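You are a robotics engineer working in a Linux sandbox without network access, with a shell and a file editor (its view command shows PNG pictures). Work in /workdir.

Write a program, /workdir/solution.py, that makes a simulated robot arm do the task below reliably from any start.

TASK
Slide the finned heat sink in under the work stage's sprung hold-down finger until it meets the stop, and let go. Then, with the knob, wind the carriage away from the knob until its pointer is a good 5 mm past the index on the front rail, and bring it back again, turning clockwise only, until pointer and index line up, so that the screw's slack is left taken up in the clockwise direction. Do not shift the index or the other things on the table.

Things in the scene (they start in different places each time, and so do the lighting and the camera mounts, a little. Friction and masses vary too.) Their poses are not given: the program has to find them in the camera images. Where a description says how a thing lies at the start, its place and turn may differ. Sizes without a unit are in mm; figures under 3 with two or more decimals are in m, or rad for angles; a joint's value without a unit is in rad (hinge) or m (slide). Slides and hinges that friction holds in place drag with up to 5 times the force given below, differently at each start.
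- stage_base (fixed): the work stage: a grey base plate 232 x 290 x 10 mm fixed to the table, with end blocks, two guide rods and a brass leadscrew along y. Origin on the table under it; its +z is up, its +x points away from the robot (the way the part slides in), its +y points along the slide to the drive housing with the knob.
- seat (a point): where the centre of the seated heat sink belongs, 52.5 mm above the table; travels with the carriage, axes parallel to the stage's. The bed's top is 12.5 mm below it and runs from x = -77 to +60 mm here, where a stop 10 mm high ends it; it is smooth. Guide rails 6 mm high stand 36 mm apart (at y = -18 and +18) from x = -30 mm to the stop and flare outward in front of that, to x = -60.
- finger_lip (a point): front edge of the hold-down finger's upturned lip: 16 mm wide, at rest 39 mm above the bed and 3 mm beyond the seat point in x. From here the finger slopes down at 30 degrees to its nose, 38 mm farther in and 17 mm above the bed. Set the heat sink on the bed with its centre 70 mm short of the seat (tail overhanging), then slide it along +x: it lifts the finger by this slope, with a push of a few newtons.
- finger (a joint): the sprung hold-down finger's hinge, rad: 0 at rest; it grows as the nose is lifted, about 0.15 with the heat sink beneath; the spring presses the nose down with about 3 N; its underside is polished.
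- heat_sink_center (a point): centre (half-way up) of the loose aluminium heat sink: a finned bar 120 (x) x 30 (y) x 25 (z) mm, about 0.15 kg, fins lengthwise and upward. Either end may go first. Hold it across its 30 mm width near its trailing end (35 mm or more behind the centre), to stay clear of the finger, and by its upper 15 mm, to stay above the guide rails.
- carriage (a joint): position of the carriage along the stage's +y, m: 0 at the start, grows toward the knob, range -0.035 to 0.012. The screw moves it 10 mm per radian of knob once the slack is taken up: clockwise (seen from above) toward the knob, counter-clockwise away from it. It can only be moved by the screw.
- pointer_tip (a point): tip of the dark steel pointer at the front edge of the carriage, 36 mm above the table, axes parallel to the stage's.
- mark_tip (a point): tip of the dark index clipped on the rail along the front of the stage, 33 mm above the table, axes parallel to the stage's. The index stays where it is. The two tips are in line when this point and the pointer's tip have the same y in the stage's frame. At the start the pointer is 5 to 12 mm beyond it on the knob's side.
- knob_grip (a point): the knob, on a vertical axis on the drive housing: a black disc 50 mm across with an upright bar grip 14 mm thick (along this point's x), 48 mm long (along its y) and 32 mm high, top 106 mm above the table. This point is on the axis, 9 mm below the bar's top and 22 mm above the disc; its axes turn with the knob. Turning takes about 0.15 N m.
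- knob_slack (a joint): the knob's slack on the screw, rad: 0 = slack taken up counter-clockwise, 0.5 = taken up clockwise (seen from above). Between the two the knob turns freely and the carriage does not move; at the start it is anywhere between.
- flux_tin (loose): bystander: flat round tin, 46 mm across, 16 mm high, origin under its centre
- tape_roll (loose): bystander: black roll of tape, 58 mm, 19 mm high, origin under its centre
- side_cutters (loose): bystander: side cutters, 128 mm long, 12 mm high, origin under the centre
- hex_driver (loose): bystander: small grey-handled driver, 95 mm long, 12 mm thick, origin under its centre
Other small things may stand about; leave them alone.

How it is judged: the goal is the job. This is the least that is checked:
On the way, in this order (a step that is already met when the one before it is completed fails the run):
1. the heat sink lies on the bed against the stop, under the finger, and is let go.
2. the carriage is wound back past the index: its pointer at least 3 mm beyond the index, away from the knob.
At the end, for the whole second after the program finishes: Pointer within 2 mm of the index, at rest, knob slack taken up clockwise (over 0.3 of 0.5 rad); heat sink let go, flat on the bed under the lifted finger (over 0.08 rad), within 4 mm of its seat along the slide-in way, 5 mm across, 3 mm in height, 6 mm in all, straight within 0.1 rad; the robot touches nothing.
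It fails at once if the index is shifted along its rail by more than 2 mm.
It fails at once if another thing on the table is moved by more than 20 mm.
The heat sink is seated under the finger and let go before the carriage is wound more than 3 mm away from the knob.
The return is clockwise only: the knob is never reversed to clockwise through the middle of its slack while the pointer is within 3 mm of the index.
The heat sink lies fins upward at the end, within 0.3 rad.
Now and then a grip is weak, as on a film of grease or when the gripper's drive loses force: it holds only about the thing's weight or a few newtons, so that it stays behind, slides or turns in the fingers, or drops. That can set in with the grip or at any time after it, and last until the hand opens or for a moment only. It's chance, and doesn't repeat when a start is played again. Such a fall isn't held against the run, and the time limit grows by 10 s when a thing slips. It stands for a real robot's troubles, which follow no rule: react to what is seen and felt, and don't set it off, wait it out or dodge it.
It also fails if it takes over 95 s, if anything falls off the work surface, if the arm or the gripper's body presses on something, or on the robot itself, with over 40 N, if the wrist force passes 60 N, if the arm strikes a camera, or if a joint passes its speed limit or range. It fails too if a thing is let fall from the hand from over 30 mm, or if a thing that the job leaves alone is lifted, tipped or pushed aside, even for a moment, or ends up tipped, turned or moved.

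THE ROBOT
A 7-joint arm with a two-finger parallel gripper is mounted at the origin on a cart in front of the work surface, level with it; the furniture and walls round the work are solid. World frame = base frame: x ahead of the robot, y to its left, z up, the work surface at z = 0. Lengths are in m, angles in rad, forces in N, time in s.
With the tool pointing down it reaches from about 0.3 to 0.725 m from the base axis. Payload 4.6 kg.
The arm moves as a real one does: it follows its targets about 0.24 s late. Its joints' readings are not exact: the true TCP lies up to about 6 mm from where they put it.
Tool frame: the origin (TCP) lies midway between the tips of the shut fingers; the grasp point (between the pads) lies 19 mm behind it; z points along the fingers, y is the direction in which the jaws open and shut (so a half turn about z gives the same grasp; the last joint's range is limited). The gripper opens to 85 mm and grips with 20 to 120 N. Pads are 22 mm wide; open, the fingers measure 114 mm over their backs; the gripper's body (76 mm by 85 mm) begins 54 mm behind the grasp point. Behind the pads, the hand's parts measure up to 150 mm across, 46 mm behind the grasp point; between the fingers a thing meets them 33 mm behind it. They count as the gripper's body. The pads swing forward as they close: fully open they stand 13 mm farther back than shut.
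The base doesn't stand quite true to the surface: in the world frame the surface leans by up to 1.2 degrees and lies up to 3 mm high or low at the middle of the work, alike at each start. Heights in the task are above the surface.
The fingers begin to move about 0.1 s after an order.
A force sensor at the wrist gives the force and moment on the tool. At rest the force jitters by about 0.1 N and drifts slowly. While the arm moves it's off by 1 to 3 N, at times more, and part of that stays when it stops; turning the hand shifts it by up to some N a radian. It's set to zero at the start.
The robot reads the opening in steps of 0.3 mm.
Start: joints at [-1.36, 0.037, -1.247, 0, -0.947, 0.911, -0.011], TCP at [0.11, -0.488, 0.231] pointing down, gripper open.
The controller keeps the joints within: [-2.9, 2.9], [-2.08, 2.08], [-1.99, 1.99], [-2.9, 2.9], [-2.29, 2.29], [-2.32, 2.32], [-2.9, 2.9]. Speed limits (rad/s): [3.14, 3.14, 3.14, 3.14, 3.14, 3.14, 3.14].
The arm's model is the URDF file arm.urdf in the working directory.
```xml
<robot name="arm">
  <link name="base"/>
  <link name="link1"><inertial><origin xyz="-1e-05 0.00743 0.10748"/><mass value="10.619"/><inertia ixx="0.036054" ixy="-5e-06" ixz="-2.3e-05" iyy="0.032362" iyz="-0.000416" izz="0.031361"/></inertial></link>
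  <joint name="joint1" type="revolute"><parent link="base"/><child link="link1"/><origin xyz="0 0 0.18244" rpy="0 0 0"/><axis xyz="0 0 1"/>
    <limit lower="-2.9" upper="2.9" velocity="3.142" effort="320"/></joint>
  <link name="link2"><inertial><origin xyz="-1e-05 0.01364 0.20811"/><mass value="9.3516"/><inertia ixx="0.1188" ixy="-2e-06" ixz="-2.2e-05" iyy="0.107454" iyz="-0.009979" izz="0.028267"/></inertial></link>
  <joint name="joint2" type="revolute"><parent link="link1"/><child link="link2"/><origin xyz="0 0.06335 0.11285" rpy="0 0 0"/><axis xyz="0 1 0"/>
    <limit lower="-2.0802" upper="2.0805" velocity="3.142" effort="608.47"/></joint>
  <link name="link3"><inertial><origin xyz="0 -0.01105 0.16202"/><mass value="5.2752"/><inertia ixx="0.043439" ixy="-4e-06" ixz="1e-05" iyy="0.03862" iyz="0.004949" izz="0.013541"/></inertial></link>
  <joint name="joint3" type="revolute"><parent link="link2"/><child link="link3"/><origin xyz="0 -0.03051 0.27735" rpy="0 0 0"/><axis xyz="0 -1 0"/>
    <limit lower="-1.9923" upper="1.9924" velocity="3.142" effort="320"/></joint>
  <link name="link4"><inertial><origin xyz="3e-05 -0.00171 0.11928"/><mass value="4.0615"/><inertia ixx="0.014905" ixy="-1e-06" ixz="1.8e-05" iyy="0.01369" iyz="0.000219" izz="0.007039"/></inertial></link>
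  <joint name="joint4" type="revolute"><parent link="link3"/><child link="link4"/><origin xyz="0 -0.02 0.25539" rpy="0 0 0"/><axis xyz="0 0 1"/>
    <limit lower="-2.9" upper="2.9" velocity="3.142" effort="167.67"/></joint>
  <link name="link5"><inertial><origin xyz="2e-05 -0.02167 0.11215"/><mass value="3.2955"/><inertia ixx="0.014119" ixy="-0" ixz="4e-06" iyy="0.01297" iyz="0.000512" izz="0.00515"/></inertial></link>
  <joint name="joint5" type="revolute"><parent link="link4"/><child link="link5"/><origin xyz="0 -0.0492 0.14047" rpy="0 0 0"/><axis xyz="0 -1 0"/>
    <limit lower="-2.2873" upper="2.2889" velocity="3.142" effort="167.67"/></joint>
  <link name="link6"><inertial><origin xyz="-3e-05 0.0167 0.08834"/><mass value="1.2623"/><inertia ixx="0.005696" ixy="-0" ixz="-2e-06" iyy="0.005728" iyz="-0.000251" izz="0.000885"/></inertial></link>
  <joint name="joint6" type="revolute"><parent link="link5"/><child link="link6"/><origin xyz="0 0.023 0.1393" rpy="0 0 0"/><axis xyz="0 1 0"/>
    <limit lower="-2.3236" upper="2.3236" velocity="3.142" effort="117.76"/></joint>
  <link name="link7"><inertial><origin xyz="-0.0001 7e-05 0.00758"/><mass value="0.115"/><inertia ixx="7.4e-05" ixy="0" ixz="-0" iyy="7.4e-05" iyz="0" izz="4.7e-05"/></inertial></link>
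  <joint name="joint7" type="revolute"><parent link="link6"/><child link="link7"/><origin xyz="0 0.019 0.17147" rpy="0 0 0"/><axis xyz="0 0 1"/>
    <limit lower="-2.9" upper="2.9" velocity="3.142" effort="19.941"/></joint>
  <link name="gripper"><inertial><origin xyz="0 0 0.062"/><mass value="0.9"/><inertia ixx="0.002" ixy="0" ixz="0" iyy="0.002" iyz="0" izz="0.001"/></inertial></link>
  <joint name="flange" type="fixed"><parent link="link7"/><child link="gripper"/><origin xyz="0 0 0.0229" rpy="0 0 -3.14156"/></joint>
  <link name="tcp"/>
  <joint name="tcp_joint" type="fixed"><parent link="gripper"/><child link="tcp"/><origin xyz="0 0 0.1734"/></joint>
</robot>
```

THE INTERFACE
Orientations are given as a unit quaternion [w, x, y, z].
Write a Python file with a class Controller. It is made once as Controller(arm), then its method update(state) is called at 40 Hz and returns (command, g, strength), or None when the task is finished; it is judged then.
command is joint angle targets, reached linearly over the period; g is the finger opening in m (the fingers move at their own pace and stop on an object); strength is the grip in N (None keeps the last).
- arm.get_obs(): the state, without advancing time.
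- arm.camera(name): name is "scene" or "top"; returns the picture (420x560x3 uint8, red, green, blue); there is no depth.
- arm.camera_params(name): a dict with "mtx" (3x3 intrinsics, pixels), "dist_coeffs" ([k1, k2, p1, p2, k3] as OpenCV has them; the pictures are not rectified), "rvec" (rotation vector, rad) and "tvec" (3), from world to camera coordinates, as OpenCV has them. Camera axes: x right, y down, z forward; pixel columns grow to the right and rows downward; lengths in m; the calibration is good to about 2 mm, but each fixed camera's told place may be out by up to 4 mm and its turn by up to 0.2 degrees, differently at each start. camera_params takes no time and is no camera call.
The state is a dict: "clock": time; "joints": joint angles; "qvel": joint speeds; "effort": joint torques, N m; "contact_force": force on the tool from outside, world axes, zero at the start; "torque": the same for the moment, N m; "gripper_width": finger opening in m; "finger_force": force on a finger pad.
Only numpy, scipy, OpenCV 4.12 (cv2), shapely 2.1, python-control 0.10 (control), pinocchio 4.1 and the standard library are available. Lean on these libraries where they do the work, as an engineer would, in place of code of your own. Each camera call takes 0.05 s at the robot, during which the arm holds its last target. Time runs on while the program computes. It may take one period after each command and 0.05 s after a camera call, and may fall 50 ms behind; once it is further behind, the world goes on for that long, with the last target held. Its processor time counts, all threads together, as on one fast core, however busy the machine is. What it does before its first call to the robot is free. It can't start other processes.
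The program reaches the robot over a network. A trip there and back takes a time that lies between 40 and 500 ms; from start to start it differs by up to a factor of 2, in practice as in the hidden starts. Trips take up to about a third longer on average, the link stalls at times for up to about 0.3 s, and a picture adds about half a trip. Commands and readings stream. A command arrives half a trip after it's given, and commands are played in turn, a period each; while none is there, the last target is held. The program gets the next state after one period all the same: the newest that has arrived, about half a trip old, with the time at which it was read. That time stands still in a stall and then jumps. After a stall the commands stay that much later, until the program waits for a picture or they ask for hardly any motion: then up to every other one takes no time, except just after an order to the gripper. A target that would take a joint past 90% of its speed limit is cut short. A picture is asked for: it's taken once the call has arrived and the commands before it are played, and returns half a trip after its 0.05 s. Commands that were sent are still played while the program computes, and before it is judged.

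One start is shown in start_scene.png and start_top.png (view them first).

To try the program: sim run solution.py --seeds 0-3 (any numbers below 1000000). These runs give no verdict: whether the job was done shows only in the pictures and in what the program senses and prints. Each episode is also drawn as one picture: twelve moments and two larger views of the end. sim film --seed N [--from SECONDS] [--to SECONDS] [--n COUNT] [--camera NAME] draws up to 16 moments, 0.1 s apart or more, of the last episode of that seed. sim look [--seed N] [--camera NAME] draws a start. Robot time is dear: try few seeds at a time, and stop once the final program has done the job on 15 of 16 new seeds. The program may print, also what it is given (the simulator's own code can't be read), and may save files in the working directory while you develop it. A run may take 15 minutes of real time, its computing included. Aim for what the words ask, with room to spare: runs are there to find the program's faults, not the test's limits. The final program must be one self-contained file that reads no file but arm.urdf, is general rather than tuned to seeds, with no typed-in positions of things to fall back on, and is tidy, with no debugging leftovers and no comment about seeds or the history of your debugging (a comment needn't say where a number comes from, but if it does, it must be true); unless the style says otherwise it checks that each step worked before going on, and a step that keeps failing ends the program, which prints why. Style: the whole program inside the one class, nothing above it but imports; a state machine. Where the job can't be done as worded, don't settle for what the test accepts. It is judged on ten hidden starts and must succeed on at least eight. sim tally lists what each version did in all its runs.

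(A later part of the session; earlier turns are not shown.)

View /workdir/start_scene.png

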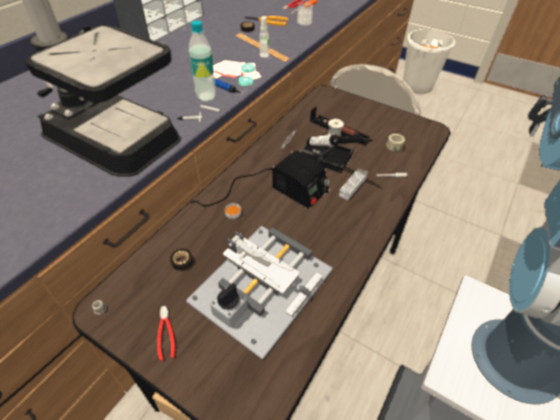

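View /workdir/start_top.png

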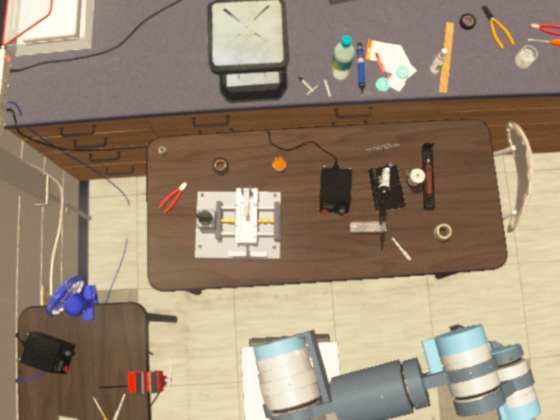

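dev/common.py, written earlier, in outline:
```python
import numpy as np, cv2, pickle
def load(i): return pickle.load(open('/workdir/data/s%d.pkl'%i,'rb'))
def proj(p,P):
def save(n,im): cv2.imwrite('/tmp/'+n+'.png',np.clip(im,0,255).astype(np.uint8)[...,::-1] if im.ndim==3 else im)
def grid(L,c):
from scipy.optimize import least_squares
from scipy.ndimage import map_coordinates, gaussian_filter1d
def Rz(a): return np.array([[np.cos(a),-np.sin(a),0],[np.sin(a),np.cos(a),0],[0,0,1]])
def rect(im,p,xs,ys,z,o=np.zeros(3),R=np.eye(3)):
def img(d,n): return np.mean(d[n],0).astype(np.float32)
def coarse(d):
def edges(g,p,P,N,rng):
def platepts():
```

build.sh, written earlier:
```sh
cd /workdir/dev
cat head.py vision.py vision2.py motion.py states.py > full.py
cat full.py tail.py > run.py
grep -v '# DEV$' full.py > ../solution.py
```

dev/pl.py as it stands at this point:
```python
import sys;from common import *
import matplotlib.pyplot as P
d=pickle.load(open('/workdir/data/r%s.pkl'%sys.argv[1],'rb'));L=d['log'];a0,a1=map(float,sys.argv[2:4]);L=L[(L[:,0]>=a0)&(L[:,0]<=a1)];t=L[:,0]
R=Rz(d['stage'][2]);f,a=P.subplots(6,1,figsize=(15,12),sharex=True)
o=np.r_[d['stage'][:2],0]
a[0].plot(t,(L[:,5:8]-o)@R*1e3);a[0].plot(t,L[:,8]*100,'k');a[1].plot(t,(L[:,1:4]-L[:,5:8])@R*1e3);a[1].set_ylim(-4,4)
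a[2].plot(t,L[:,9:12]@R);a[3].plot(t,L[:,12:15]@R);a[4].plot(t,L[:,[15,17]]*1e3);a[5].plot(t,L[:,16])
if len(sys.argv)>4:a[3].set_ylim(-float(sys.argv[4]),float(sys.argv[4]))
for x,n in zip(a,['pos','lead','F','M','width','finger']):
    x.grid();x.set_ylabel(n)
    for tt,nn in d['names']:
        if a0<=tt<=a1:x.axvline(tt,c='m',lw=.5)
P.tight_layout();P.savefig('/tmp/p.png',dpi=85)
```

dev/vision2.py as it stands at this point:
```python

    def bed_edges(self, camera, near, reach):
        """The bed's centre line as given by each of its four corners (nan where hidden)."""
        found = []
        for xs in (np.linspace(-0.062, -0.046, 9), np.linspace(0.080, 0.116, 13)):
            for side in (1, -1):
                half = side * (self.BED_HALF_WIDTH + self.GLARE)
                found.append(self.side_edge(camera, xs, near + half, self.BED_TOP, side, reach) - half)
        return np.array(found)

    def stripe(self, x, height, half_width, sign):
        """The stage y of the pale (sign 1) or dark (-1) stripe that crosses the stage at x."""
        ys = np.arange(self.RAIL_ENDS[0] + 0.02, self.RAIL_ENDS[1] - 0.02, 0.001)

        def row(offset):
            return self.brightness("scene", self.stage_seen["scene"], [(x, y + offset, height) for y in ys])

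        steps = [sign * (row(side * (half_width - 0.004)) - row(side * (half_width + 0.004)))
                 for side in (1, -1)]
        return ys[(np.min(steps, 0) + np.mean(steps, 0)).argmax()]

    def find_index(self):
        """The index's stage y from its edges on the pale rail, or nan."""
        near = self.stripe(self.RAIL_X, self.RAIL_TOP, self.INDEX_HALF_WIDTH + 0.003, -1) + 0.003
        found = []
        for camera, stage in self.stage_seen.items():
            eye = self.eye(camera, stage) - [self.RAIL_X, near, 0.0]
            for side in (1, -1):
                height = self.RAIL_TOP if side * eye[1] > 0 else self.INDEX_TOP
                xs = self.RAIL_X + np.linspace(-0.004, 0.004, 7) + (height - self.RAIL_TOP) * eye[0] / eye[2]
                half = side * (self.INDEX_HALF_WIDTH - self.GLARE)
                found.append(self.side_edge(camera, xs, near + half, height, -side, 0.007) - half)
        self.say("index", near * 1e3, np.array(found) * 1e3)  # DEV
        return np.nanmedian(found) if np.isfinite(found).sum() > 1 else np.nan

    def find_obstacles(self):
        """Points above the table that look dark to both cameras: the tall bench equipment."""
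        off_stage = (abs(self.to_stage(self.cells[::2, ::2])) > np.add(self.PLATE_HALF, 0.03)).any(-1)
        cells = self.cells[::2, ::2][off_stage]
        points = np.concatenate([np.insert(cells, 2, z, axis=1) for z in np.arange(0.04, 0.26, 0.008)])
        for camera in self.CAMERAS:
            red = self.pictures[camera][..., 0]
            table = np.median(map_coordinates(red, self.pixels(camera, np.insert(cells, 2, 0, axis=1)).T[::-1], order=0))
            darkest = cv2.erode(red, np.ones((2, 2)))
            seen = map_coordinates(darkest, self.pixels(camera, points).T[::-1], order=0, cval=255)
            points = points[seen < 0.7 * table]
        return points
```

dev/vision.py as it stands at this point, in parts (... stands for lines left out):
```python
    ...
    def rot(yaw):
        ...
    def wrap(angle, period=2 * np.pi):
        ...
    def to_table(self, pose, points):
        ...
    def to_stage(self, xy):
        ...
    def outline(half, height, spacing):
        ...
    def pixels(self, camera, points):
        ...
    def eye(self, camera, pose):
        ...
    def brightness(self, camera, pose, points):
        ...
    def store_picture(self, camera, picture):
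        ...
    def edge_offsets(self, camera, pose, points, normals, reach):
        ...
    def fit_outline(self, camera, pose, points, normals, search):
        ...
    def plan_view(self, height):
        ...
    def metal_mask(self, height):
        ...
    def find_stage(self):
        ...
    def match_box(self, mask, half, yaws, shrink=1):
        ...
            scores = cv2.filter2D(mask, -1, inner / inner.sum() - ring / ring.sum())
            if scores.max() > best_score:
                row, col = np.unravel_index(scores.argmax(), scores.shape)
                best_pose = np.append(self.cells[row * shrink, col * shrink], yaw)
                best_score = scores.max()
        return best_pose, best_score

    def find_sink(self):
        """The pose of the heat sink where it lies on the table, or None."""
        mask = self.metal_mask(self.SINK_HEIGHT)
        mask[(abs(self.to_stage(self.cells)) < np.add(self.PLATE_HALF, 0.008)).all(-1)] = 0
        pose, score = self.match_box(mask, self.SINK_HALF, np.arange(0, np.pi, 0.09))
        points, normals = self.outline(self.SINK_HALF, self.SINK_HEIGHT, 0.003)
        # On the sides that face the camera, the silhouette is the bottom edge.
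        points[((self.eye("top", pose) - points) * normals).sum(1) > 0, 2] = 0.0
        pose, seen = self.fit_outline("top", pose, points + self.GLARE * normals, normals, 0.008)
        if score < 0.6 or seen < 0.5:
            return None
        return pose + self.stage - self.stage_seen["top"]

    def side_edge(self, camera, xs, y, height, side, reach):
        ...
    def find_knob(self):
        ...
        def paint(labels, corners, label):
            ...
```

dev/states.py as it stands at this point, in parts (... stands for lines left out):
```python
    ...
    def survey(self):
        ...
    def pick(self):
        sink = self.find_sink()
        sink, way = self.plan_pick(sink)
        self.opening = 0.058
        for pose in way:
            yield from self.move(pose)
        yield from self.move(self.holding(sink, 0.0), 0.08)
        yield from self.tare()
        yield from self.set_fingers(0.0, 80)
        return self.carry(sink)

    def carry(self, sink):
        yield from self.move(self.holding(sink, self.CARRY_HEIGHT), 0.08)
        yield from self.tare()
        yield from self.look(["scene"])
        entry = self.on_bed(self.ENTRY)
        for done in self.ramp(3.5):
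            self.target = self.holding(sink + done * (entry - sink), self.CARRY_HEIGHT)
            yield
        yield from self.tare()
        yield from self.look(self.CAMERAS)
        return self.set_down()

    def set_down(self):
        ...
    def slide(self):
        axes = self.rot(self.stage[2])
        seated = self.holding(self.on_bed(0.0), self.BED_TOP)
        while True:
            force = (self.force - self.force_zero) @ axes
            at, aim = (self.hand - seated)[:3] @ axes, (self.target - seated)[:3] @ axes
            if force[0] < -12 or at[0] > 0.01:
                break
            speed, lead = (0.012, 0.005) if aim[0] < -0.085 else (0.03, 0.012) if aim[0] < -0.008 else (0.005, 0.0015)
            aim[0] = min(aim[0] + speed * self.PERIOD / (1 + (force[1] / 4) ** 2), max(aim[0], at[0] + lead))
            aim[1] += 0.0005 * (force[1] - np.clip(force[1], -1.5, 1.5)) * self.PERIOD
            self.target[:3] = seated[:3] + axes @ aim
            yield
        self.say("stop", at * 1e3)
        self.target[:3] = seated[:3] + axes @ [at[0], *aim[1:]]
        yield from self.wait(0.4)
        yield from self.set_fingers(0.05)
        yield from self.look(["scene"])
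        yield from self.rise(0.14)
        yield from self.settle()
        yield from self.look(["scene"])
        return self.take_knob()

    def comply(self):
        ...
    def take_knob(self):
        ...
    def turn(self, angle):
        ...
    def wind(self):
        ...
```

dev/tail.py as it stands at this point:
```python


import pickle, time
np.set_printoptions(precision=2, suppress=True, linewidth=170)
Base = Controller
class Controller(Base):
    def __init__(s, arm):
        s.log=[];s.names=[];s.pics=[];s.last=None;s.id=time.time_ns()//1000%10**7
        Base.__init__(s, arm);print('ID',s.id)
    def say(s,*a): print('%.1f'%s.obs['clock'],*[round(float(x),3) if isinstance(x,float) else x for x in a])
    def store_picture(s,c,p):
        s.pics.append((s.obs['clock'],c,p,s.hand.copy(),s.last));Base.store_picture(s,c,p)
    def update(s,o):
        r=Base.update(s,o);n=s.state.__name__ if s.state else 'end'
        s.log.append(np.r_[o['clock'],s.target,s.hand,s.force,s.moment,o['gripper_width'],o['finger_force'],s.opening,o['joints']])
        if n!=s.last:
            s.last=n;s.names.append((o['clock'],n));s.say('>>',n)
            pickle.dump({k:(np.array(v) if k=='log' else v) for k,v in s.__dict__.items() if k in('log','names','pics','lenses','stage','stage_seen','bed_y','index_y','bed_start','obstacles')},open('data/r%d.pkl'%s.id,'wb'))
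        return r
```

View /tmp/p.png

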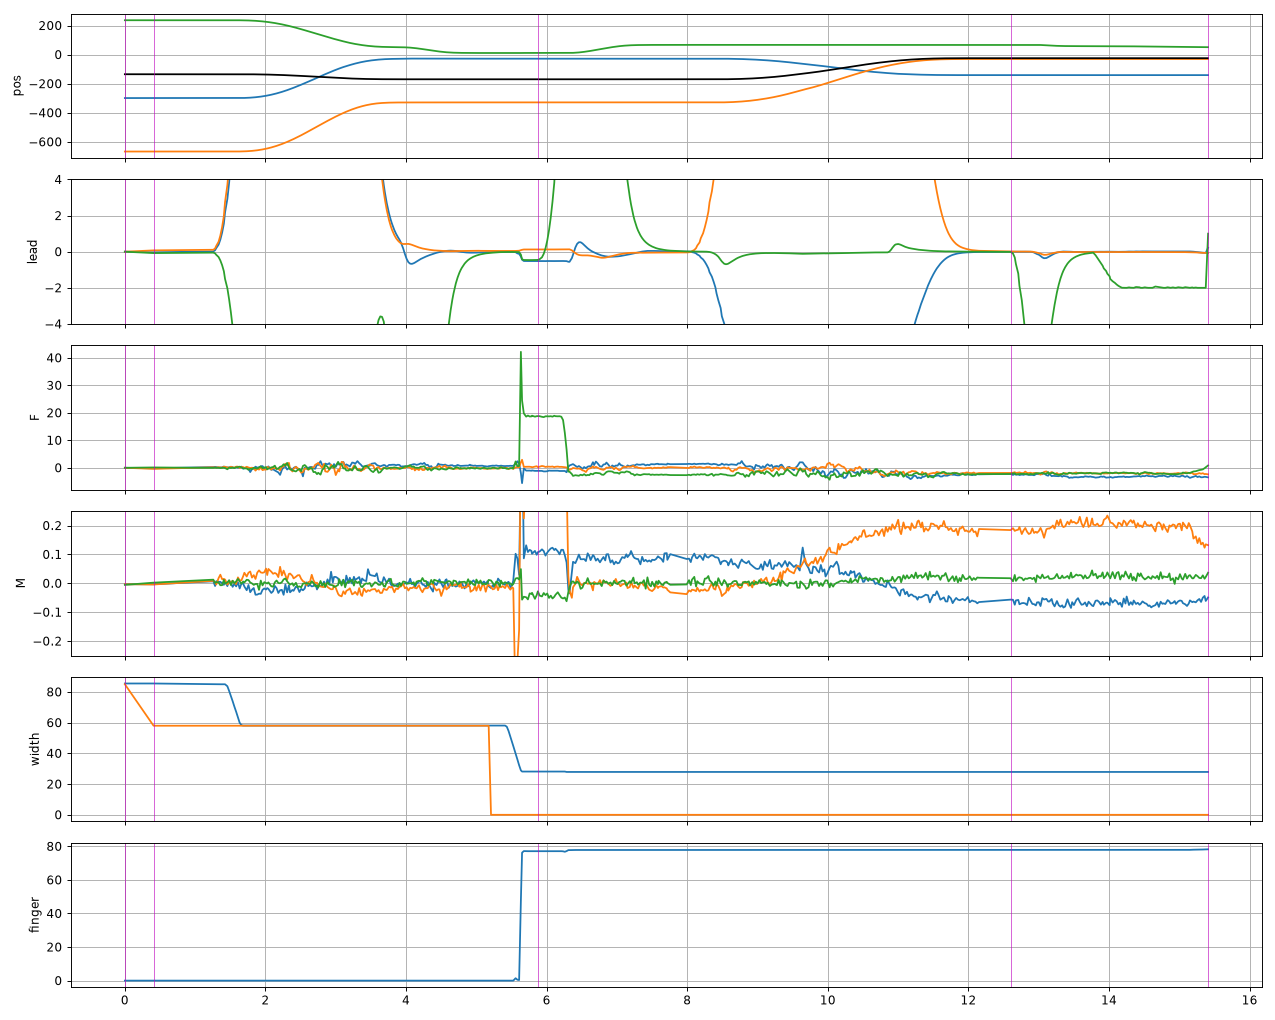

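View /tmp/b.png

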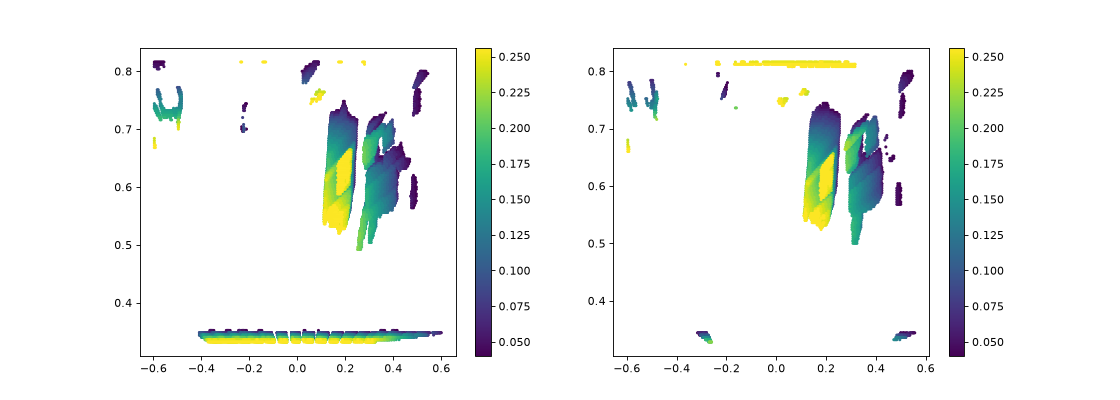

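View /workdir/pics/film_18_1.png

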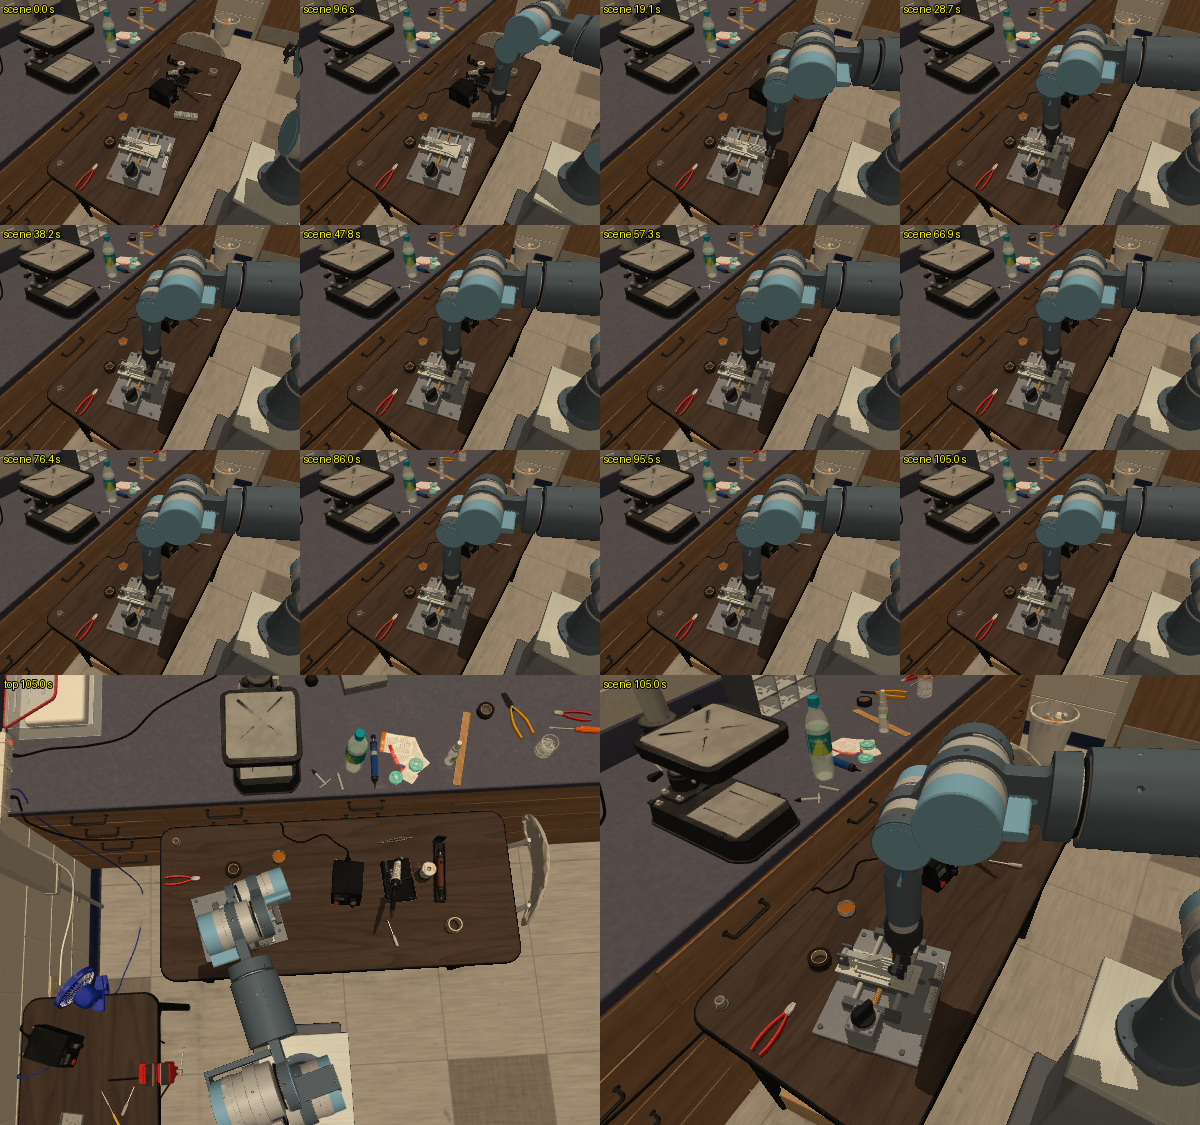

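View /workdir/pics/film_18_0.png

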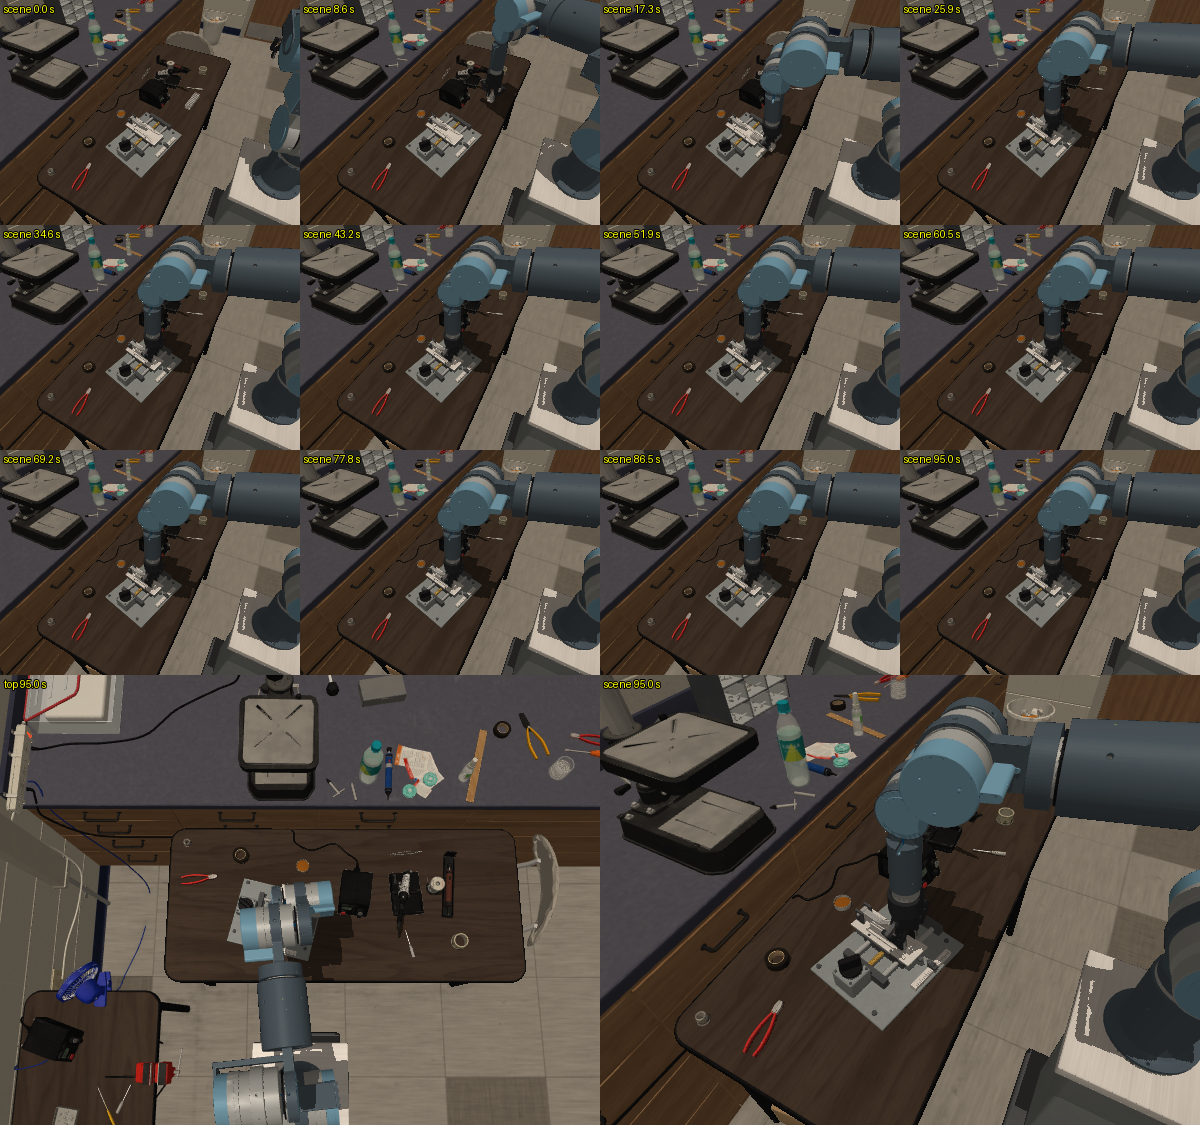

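```bash
cd /workdir/dev; cat > rl.py <<'E'
from common import *
import os,time,sys,glob
os.chdir('/workdir');np.set_printoptions(precision=2,suppress=True,linewidth=170)
exec(open('dev/full.py').read())
def rl(i):
    d=pickle.load(open('data/r%s.pkl'%i,'rb'))
    class A:
        camera_params=lambda s,n:d['lenses'][n]
    c=Controller(A());c.__dict__.update(d);c.say=lambda *a:None
    for p in c.pics[:2]:c.store_picture(p[1],p[2])
    return c
def sl(i):
    d=load(i)
    class A:
        camera_params=lambda s,n:d[n+'_p']
        camera=lambda s,n:d[n][0]
    c=Controller(A());c.say=lambda *a:None;c.st=d['st'];return c
def crop(c,p,at,r=45,k=5,lines=[]):
    u=c.pixels(p[1],np.array(at)).round().astype(int);im=cv2.resize(cv2.getRectSubPix(p[2],(2*r+1,2*r+1),(float(u[0]),float(u[1]))),None,fx=k,fy=k,interpolation=cv2.INTER_CUBIC)
    for q in lines:
        for w in ((c.pixels(p[1],q)-u+r+.5)*k).astype(int): cv2.circle(im,tuple(w),1,(255,0,0),-1)
    cv2.putText(im,'%.1f %s'%(p[0],p[4]),(4,14),0,.5,(0,255,0));return im
E
python3 -c "
from rl import *
L=[]
for i in (6829474,6831202):
  c=rl(i)
  for p in c.pics[2:]:
    if p[1]=='scene':L.append(crop(c,p,p[3][:3]+Rz(p[3][3])@[.04,0,0],45,7))
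save('a',grid(L,2))
"
```

View /tmp/a.png

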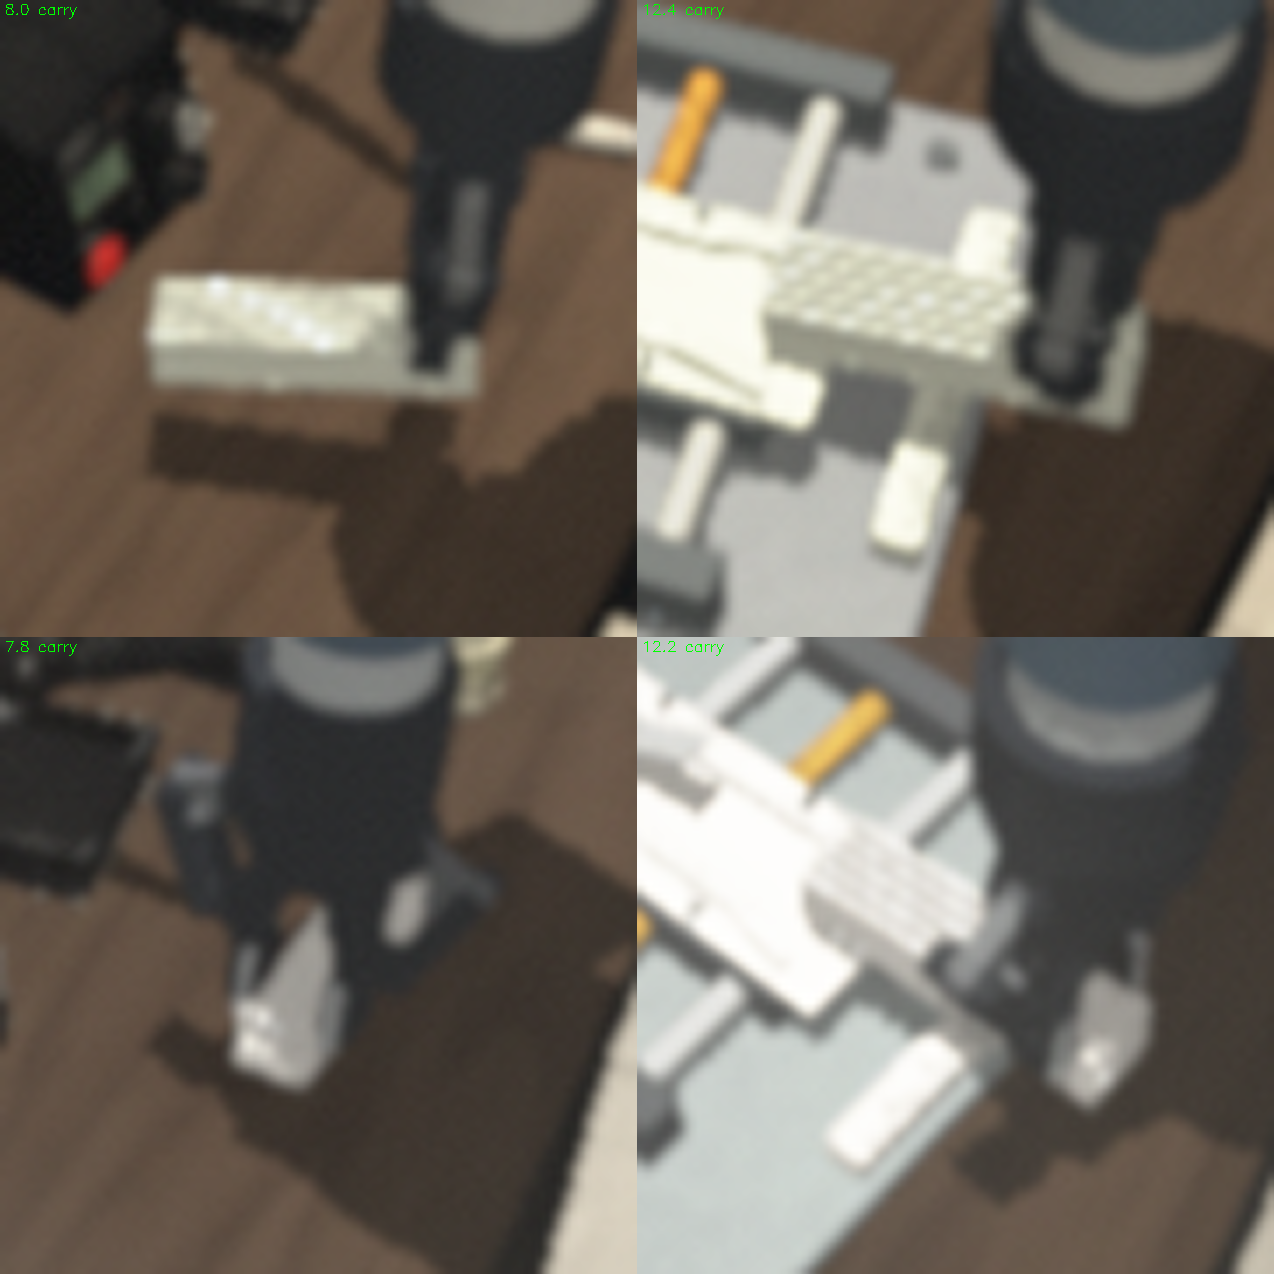

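```bash
cd /workdir/dev; python3 -c "
from rl import *
c=rl(6829474);L=c.log;m=(L[:,0]>6.75)&(L[:,0]<7.2);print(L[m][:,[0,7,9,10,11,12,13,14,15,16]]*[1,1e3,1,1,1,1,1,1,1e3,1])
c=rl(6831202);L=c.log;m=(L[:,0]>5.5)&(L[:,0]<15.5);print(L[m][::5,16],L[m][::15,15]*1e3)
L=[]
for i in (0,2,7,11):
  d=load(i)
  for n,s in(('top',np.s_[120:300,280:480]),('scene',np.s_[70:250,230:430])):
    a=d[n][0][s].astype(float);r=a[...,0];ch=(a[...,0]+5)/(a[...,2]+5);print(np.median(r),np.median(ch))
    L+=[a,np.dstack([r/np.median(r)*180]*3),np.dstack([ch/np.median(ch)*200]*3)]
save('a',cv2.resize(grid(L,6),None,fx=1.4,fy=1.4))
"
```

View /tmp/a.png

```text
[[ 6.77 18.66  0.19  2.92 -1.46 -0.01  0.06  0.05 27.9  78.1 ]
 [ 6.78 19.73 -0.46  3.78 -2.17 -0.01  0.07  0.05 27.9  78.1 ]
 [ 6.82 22.    0.38  3.83 -3.22  0.    0.07  0.06 27.9  78.1 ]
 [ 6.84 23.83  0.09  4.22 -3.25 -0.    0.07  0.08 27.9  78.1 ]
 [ 6.87 25.74  1.12  4.11 -2.01 -0.    0.08  0.07 27.9  78.1 ]
 [ 6.89 27.73  0.43  2.72 -2.23  0.01  0.07  0.06 27.9  78.1 ]
 [ 6.92 29.79 -0.72  3.98 -2.31 -0.    0.08  0.06 27.9  78.1 ]
 [ 6.94 31.9   0.12  4.07 -1.37  0.01  0.06  0.05 27.9  78.1 ]
 [ 6.97 34.06 -1.17  8.37 -0.34  0.81  0.19  0.3  27.9  81.07]
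 [ 6.99 36.24 -0.05  3.12 -1.35  0.01  0.09  0.07 27.9  78.68]
 [ 7.02 38.44  0.42  2.74 -1.41 -0.    0.01  0.03 27.9  74.84]
 [ 7.04 40.58  1.1   3.85 -1.5   0.03 -0.02  0.06 27.65 81.44]
 [ 7.07 42.73  0.61  2.54 -1.93 -0.02  0.09  0.04 27.65 81.45]
 [ 7.09 44.85  0.07  3.64 -1.69  0.    0.06  0.07 27.65 81.44]
 [ 7.12 46.94 -0.69  4.78 -0.83 -0.01  0.08  0.06 27.65 81.44]
 [ 7.14 48.95  0.1   4.21 -1.22 -0.01  0.06  0.06 27.65 81.44]
 [ 7.17 50.88 -0.24  4.32 -1.95  0.02  0.08  0.06 27.65 81.44]
 [ 7.19 52.73 -0.26  3.81 -1.92  0.01  0.08  0.06 27.65 81.44]]
[ 0.   47.74 77.12 77.12 77.12 77.12 76.78 77.82 77.84 77.84 77.84 77.84 77.84 77.84 77.84 77.84 77.84 77.84 77.84 77.84 77.84 77.84 77.84 77.83 77.83 77.83 77.83 77.84
 77.84 77.84 77.84 77.83 77.83 77.83 77.83 77.83 77.83 77.83 77.83 77.83 77.84 77.84 77.84 77.84 77.84 77.84 77.84 77.85 77.85 77.85 77.85 77.85 77.85 77.85 77.85 77.86
 77.86 77.86 77.86 77.86 77.86 77.86 77.86 77.86 77.86 77.86 77.86 77.86 77.86 77.86 77.86 77.86 77.92 78.06 78.24] [47.36 28.16 28.16 27.9  27.9  27.9  27.9  27.9  27.9  27.9  27.9  27.9  27.9  27.9  27.9  27.9  27.9  27.9  27.9  27.9  27.9  27.9  27.9  27.9  27.9 ]
116.0 1.8181818181818181
105.0 1.5571428571428572
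107.0 1.7333333333333334
92.0 1.4776119402985075
112.0 1.9508196721311475
116.0 1.5769230769230769
108.0 1.6857142857142857
87.0 1.4745762711864407
```

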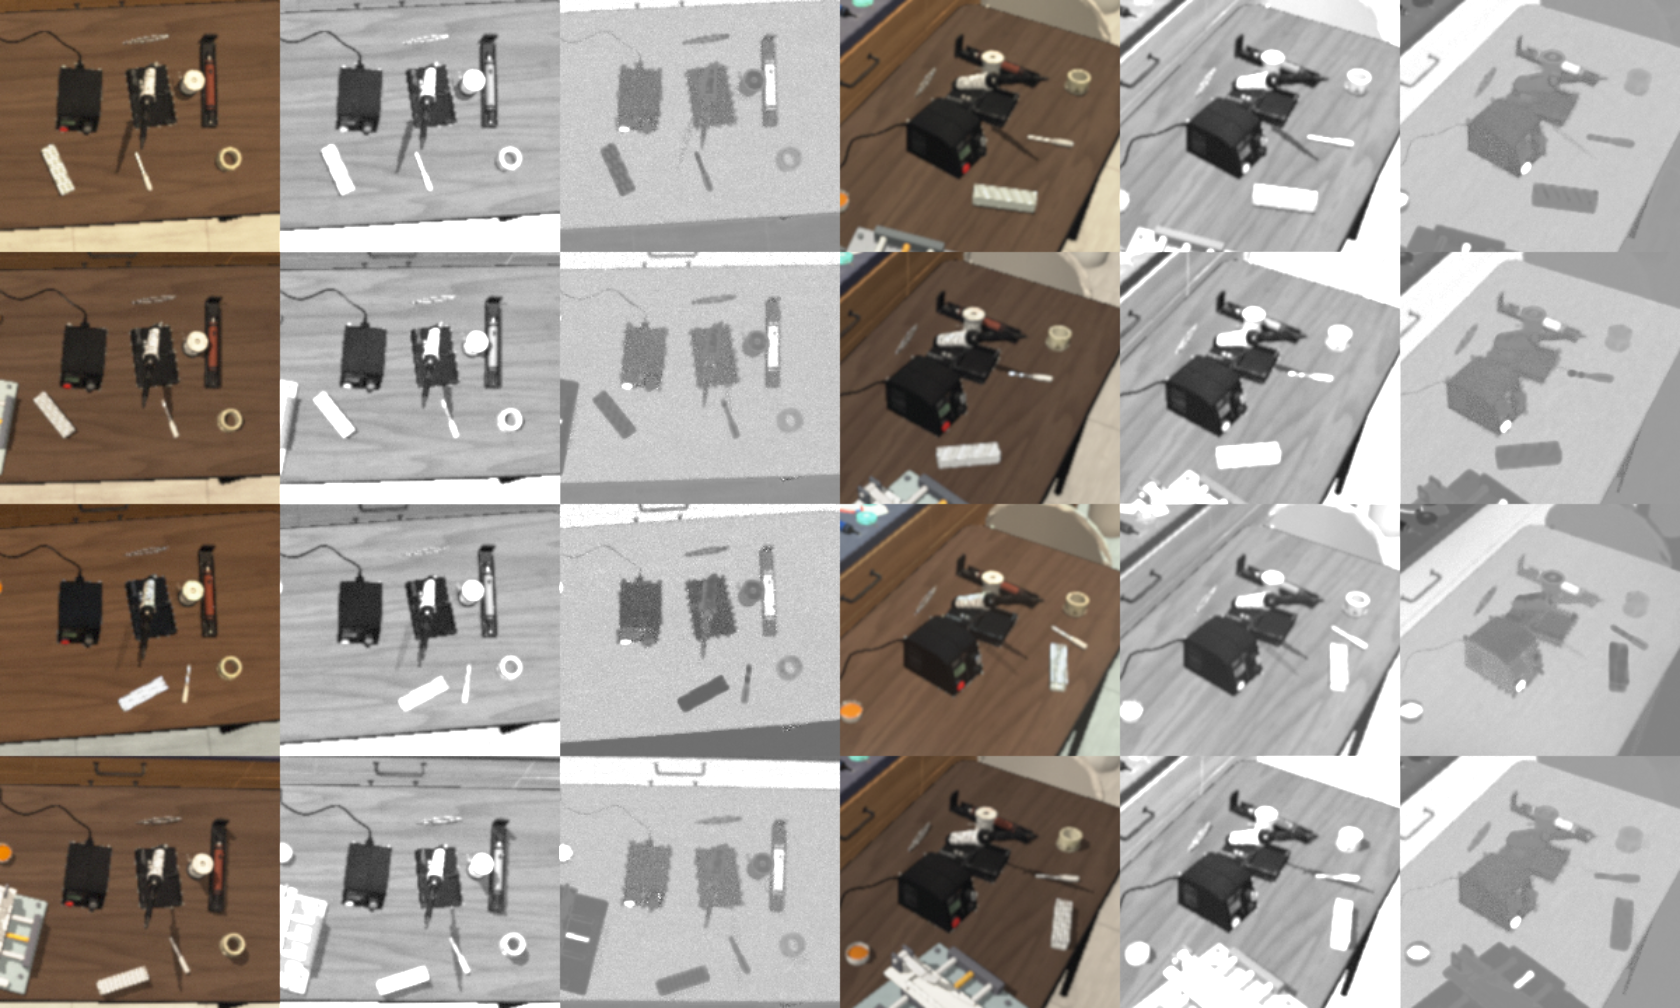

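```bash
cd /workdir/dev; python3 - <<'E'
s=open('vision2.py').read()
s=s[:s.index('    def find_obstacles')]+'''    def find_obstacles(self):
        """Points above the table that both cameras see as part of the tall black bench equipment."""
        cells = self.cells[::2, ::2]
        cells = cells[(abs(self.to_stage(cells)) > self.PLATE_HALF).any(-1)]
        points = np.concatenate([np.insert(cells, 2, z, axis=1) for z in np.arange(0.04, 0.25, 0.008)])

        def sample(image, camera, where):
            return map_coordinates(image, self.pixels(camera, where).T[::-1], order=0)

        for camera in self.CAMERAS:
            red, _, blue = cv2.split(self.pictures[camera] + 5)
            dark, grey = (image < 0.9 * np.median(sample(image, camera, np.insert(cells, 2, 0, axis=1)))
                          for image in (red, cv2.blur(red / blue, (3, 3))))
            black = np.uint8(dark & grey)
            blobs = cv2.connectedComponents(black)[1]
            bulky = np.isin(blobs, blobs[cv2.erode(black, np.ones((6, 6))) > 0])
            points = points[sample(np.uint8(bulky), camera, points) > 0]
        return points

    def held_sink_error(self, sink):
        """How far the carried sink is from a pose beside the stage (along, across, turn), or None."""
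        stage = self.stage_seen["scene"]
        middle = np.array([self.SINK_HALF[0] / 2, 0.0, 0.0])    # of the front half, which the hand leaves in view
        place = np.append(self.to_stage(self.to_table(sink, middle)), 0.0)
        expected = np.append(self.to_table(stage, place)[:2], sink[2])
        points, normals = self.sink_silhouette("scene", sink, self.CARRY_HEIGHT)
        front = points[:, 0] > 0
        pose, seen = self.fit_outline("scene", expected, points[front] - middle, normals[front], 0.016)
        self.say("held", (pose - expected) @ self.rot(sink[2]) * 1e3, seen)  # DEV
        return (pose - expected) @ self.rot(sink[2]) if seen > 0.5 else None

'''
open('vision2.py','w').write(s)
s=open('vision.py').read()
s=s.replace('''    def find_sink(self):''','''    def sink_silhouette(self, camera, pose, base):
        """The sink's top edges, or its bottom edges on the sides that face the camera."""
        points, normals = self.outline(self.SINK_HALF, base + self.SINK_HEIGHT, 0.003)
        points[((self.eye(camera, pose) - points) * normals).sum(1) > 0, 2] = base
        return points + self.GLARE * normals, normals

    def find_sink(self):''').replace('''        points, normals = self.outline(self.SINK_HALF, self.SINK_HEIGHT, 0.003)
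        # On the sides that face the camera, the silhouette is the bottom edge.
        points[((self.eye("top", pose) - points) * normals).sum(1) > 0, 2] = 0.0
        pose, seen = self.fit_outline("top", pose, points + self.GLARE * normals, normals, 0.008)
''','''        pose, seen = self.fit_outline("top", pose, *self.sink_silhouette("top", pose, 0.0), 0.008)
''')
open('vision.py','w').write(s)
s=open('states.py').read()
a=s.index('        entry = self.on_bed(self.ENTRY)');b=s.index('    def slide')
s=s[:a]+'''        beside = np.append(self.to_table(self.stage, [-0.11, -0.2, 0])[:2], self.stage[2])
        beside[:2] += self.rot(beside[2])[:2, 0] * max(0, 0.41 - beside[0])
        for done in self.ramp(2.5):
            self.target = self.holding(sink + done * (beside - sink), self.CARRY_HEIGHT)
            yield
        yield from self.tare()
        yield from self.look(["scene"])
        error = self.held_sink_error(beside)
        self.shift = np.append(self.rot(self.stage[2]) @ [*error[:2], 0], 0)
        yield from self.move(self.holding(self.on_bed(self.ENTRY), self.CARRY_HEIGHT) - self.shift, 0.15)
        yield from self.move(self.holding(self.on_bed(self.ENTRY), self.BED_TOP + 0.001) - self.shift, 0.02)
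        yield from self.settle()
        return self.slide()

'''+s[b:]
s=s.replace("self.on_bed(0.0), self.BED_TOP)","self.on_bed(0.0), self.BED_TOP) - self.shift").replace("(0.005, 0.0015)","(0.006, 0.004)")
s=s.replace("        yield from self.set_fingers(0.0, 80)\n","        yield from self.set_fingers(0.0, 20)\n        yield from self.set_fingers(0.0, 80)\n")
open('states.py','w').write(s)
s=open('tail.py').read()
s=s.replace("        r=Base.update(s,o);","        if s.names and o['clock']-s.names[-1][0]>25: s.state=None\n        r=Base.update(s,o);")
open('tail.py','w').write(s)
E
sh build.sh; cat > ob.py <<'E'
from rl import *
import matplotlib.pyplot as P
f,a=P.subplots(4,4,figsize=(17,14))
for i,x in zip(range(14),a.flat):
    c=sl(i);c.update(c.st);c.say=lambda *a:print(i,*a) if a[0]!='index' else 0;c.update(c.st);c.say=lambda *a:0
    s,w=c.plan_pick(c.find_sink());o=c.obstacles;x.scatter(-o[:,1],o[:,0],c=o[:,2],s=5,vmin=0,vmax=.25);q=c.to_table(s,c.outline(c.SINK_HALF,0,.003)[0]);x.plot(-q[:,1],q[:,0],'k.',ms=1)
    w=np.array([c.target,*w]);x.plot(-w[:,1],w[:,0],'r.-');x.axis([0,.55,.3,.75])
P.tight_layout();P.savefig('/tmp/b.png',dpi=70)
E
python3 ob.py; cd ..; sim run dev/run.py --seeds 0-1
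```

View /tmp/b.png

```text
0 stage [552.21 195.36 223.38] bed -29.948256549212935 gap 7.5581428347453565
0 plan -3.0061528833777995 0.0 [-38.5 -38.5]
0 plan -3.0061528833777995 0.08 [-38.5 -38.5]
0 plan 0.13543977021199338 0.0 [31.69 31.69]
0 plan 0.13543977021199338 0.08 [31.69 31.69]
1 stage [ 566.23   87.15 -244.55] bed -30.241235624371573 gap 9.56312032350367
1 plan -1.451810602967465 0.0 [16.18 19.87]
1 plan -1.451810602967465 0.08 [16.18 19.87]
1 plan 1.6897820506223282 0.0 [0. 0.]
1 plan 1.6897820506223282 0.08 [0. 0.]
2 stage [ 516.76  144.   -204.71] bed -29.973805392073213 gap 11.254708848091626
2 plan -2.297188048620858 0.0 [-14.4 -20.7]
2 plan -2.297188048620858 0.08 [-14.4 -14.4]
2 plan 0.8444046049689353 0.0 [5.18 5.18]
2 plan 0.8444046049689353 0.08 [5.18 5.18]
3 stage [567.61 200.32  42.86] bed -29.51737782957719 gap 7.236584477277354
3 plan -2.060429494218995 0.0 [35. 35.]
3 plan -2.060429494218995 0.08 [35. 35.]
3 plan 1.081163159370798 0.0 [35. 35.]
3 plan 1.081163159370798 0.08 [35. 35.]
4 stage [ 527.54  261.44 -107.18] bed -29.83366292696036 gap 11.290876484158899
4 plan -1.8793284178978809 0.0 [ -9.83 -48.97]
4 plan -1.8793284178978809 0.08 [ -9.83 -49.29]
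4 plan 1.2622642356919123 0.0 [ -9.83 -48.46]
4 plan 1.2622642356919123 0.08 [ -9.83 -48.08]
5 stage [ 509.05  204.05 -210.  ] bed -30.205482277234637 gap 5.9461981132962265
5 plan -0.1961857468087489 0.0 [35. 35.]
5 plan -0.1961857468087489 0.08 [35. 35.]
6 stage [544.05 147.41 -61.95] bed -30.23590130271099 gap 7.219104373990741
6 plan -0.8903133989059917 0.0 [  0.41 -48.16]
6 plan -0.8903133989059917 0.08 [  0.41 -48.41]
6 plan 2.2512792546838014 0.0 [  0.   -48.45]
6 plan 2.2512792546838014 0.08 [  0.   -48.84]
7 stage [527.93 259.37 142.6 ] bed -30.03968655671757 gap 11.841292699391763
7 plan -1.3033348610325808 0.0 [  0.   -46.55]
7 plan -1.3033348610325808 0.08 [  0.   -48.96]
7 plan 1.8382577925572123 0.0 [  0.   -45.49]
7 plan 1.8382577925572123 0.08 [  0.   -48.17]
8 stage [597.26 154.43 137.66] bed -30.378058427767044 gap 11.389895432563524
8 plan -1.5061927217206406 0.0 [35. 35.]
8 plan -1.5061927217206406 0.08 [35. 35.]
8 plan 1.6353999318691526 0.0 [1.  1.8]
8 plan 1.6353999318691526 0.08 [1.  1.8]
9 stage [ 604.51  130.12 -137.57] bed -29.601099801254588 gap 6.386132487687456
9 plan -1.7407779094769937 0.0 [31.88 32.27]
9 plan -1.7407779094769937 0.08 [31.88 32.27]
9 plan 1.4008147441127994 0.0 [35. 35.]
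9 plan 1.4008147441127994 0.08 [35. 35.]
10 stage [ 519.54   99.45 -176.81] bed -30.23388391305683 gap 8.721175644777098
10 plan -1.9592999397563076 0.0 [ 8.42 14.97]
10 plan -1.9592999397563076 0.08 [ 8.42 14.97]
10 plan 1.1822927138334856 0.0 [35. 35.]
10 plan 1.1822927138334856 0.08 [35. 35.]
11 stage [ 509.62   73.26 -235.34] bed -29.976415829568165 gap 7.639707712453557
11 plan -1.01770723583029 0.0 [35. 35.]
11 plan -1.01770723583029 0.08 [35. 35.]
11 plan 2.123885417759503 0.0 [20.13 20.75]
11 plan 2.123885417759503 0.08 [20.13 20.75]
12 stage [ 518.28  163.84 -161.94] bed -30.01378613984969 gap 5.584733750559984
12 plan -1.9551875126019467 0.0 [-39.34 -39.34]
12 plan -1.9551875126019467 0.08 [-39.34 -39.34]
12 plan 1.1864051409878464 0.0 [3.17 4.24]
12 plan 1.1864051409878464 0.08 [3.17 4.24]
13 stage [ 584.39   88.15 -120.9 ] bed -30.248860954055147 gap 6.206705482584358
13 plan 0.06965542281368009 0.0 [35. 35.]
13 plan 0.06965542281368009 0.08 [35. 35.]
seed 0: ran (49.67 s, 0.88 s of it while the program computed)
  peaks (forces smoothed over 0.04 s; joint_speed as a share of its limit): {'wrist_N': 29.95, 'joint_speed': 0.57}
  printed:
    ID 6127422
    0.0 >> survey
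    0.4 index -39.0 [-39.82 -39.46 -40.04 -39.9 ]
    0.4 stage [ 566.22   87.15 -244.73] bed -30.253 gap 9.606
    0.4 plan -1.452 0.0 [16.18 19.88]
    0.4 plan -1.452 0.08 [16.18 19.88]
    0.4 plan 1.69 0.0 [0. 0.]
    0.4 plan 1.69 0.08 [0. 0.]
    0.4 >> pick
    6.6 >> carry
    12.2 held [-7.09  1.05 11.23] 0.957
    16.4 >> slide
    21.0 stop [-26.32   0.67   1.55]
    24.0 >> take_knob
    33.4 knob [  0.96  -1.07 -58.     0.  ]
    33.4 >> wind
    39.7 turned [   6.74   -0.13  -58.   1960.6 ]
    43.9 turned [  4.7   -2.21 -58.   710.6 ]
    48.3 >> end
seed 1: ran (47.24 s, 0.77 s of it while the program computed)
  peaks (forces smoothed over 0.04 s; joint_speed as a share of its limit): {'wrist_N': 27.94, 'joint_speed': 0.55}
  printed:
    ID 6144816
    0.0 >> survey
    0.3 index -38.0 [-37.4  -37.61 -36.74 -38.71]
    0.3 stage [552.2  195.36 223.55] bed -29.981 gap 7.525
    0.3 plan -3.006 0.0 [-38.48 -38.48]
    0.3 plan -3.006 0.08 [-38.48 -38.48]
    0.3 plan 0.135 0.0 [31.7 31.7]
    0.3 plan 0.135 0.08 [31.7 31.7]
    0.3 >> pick
    6.6 >> carry
    11.9 held [ -1.75   0.38 -41.17] 1.0
    14.9 >> slide
    21.7 stop [-0.64 -0.04  1.04]
    24.7 >> take_knob
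    33.5 knob [  1.17   0.61 -58.     0.  ]
    33.5 >> wind
    37.8 turned [   0.91   -0.05  -58.   1752.49]
    41.4 turned [  0.85   0.89 -58.   502.49]
    45.9 >> end
seed 0 drawn, picture: /workdir/pics/film_20_0.png
seed 1 drawn, picture: /workdir/pics/film_20_1.png
2 run
```

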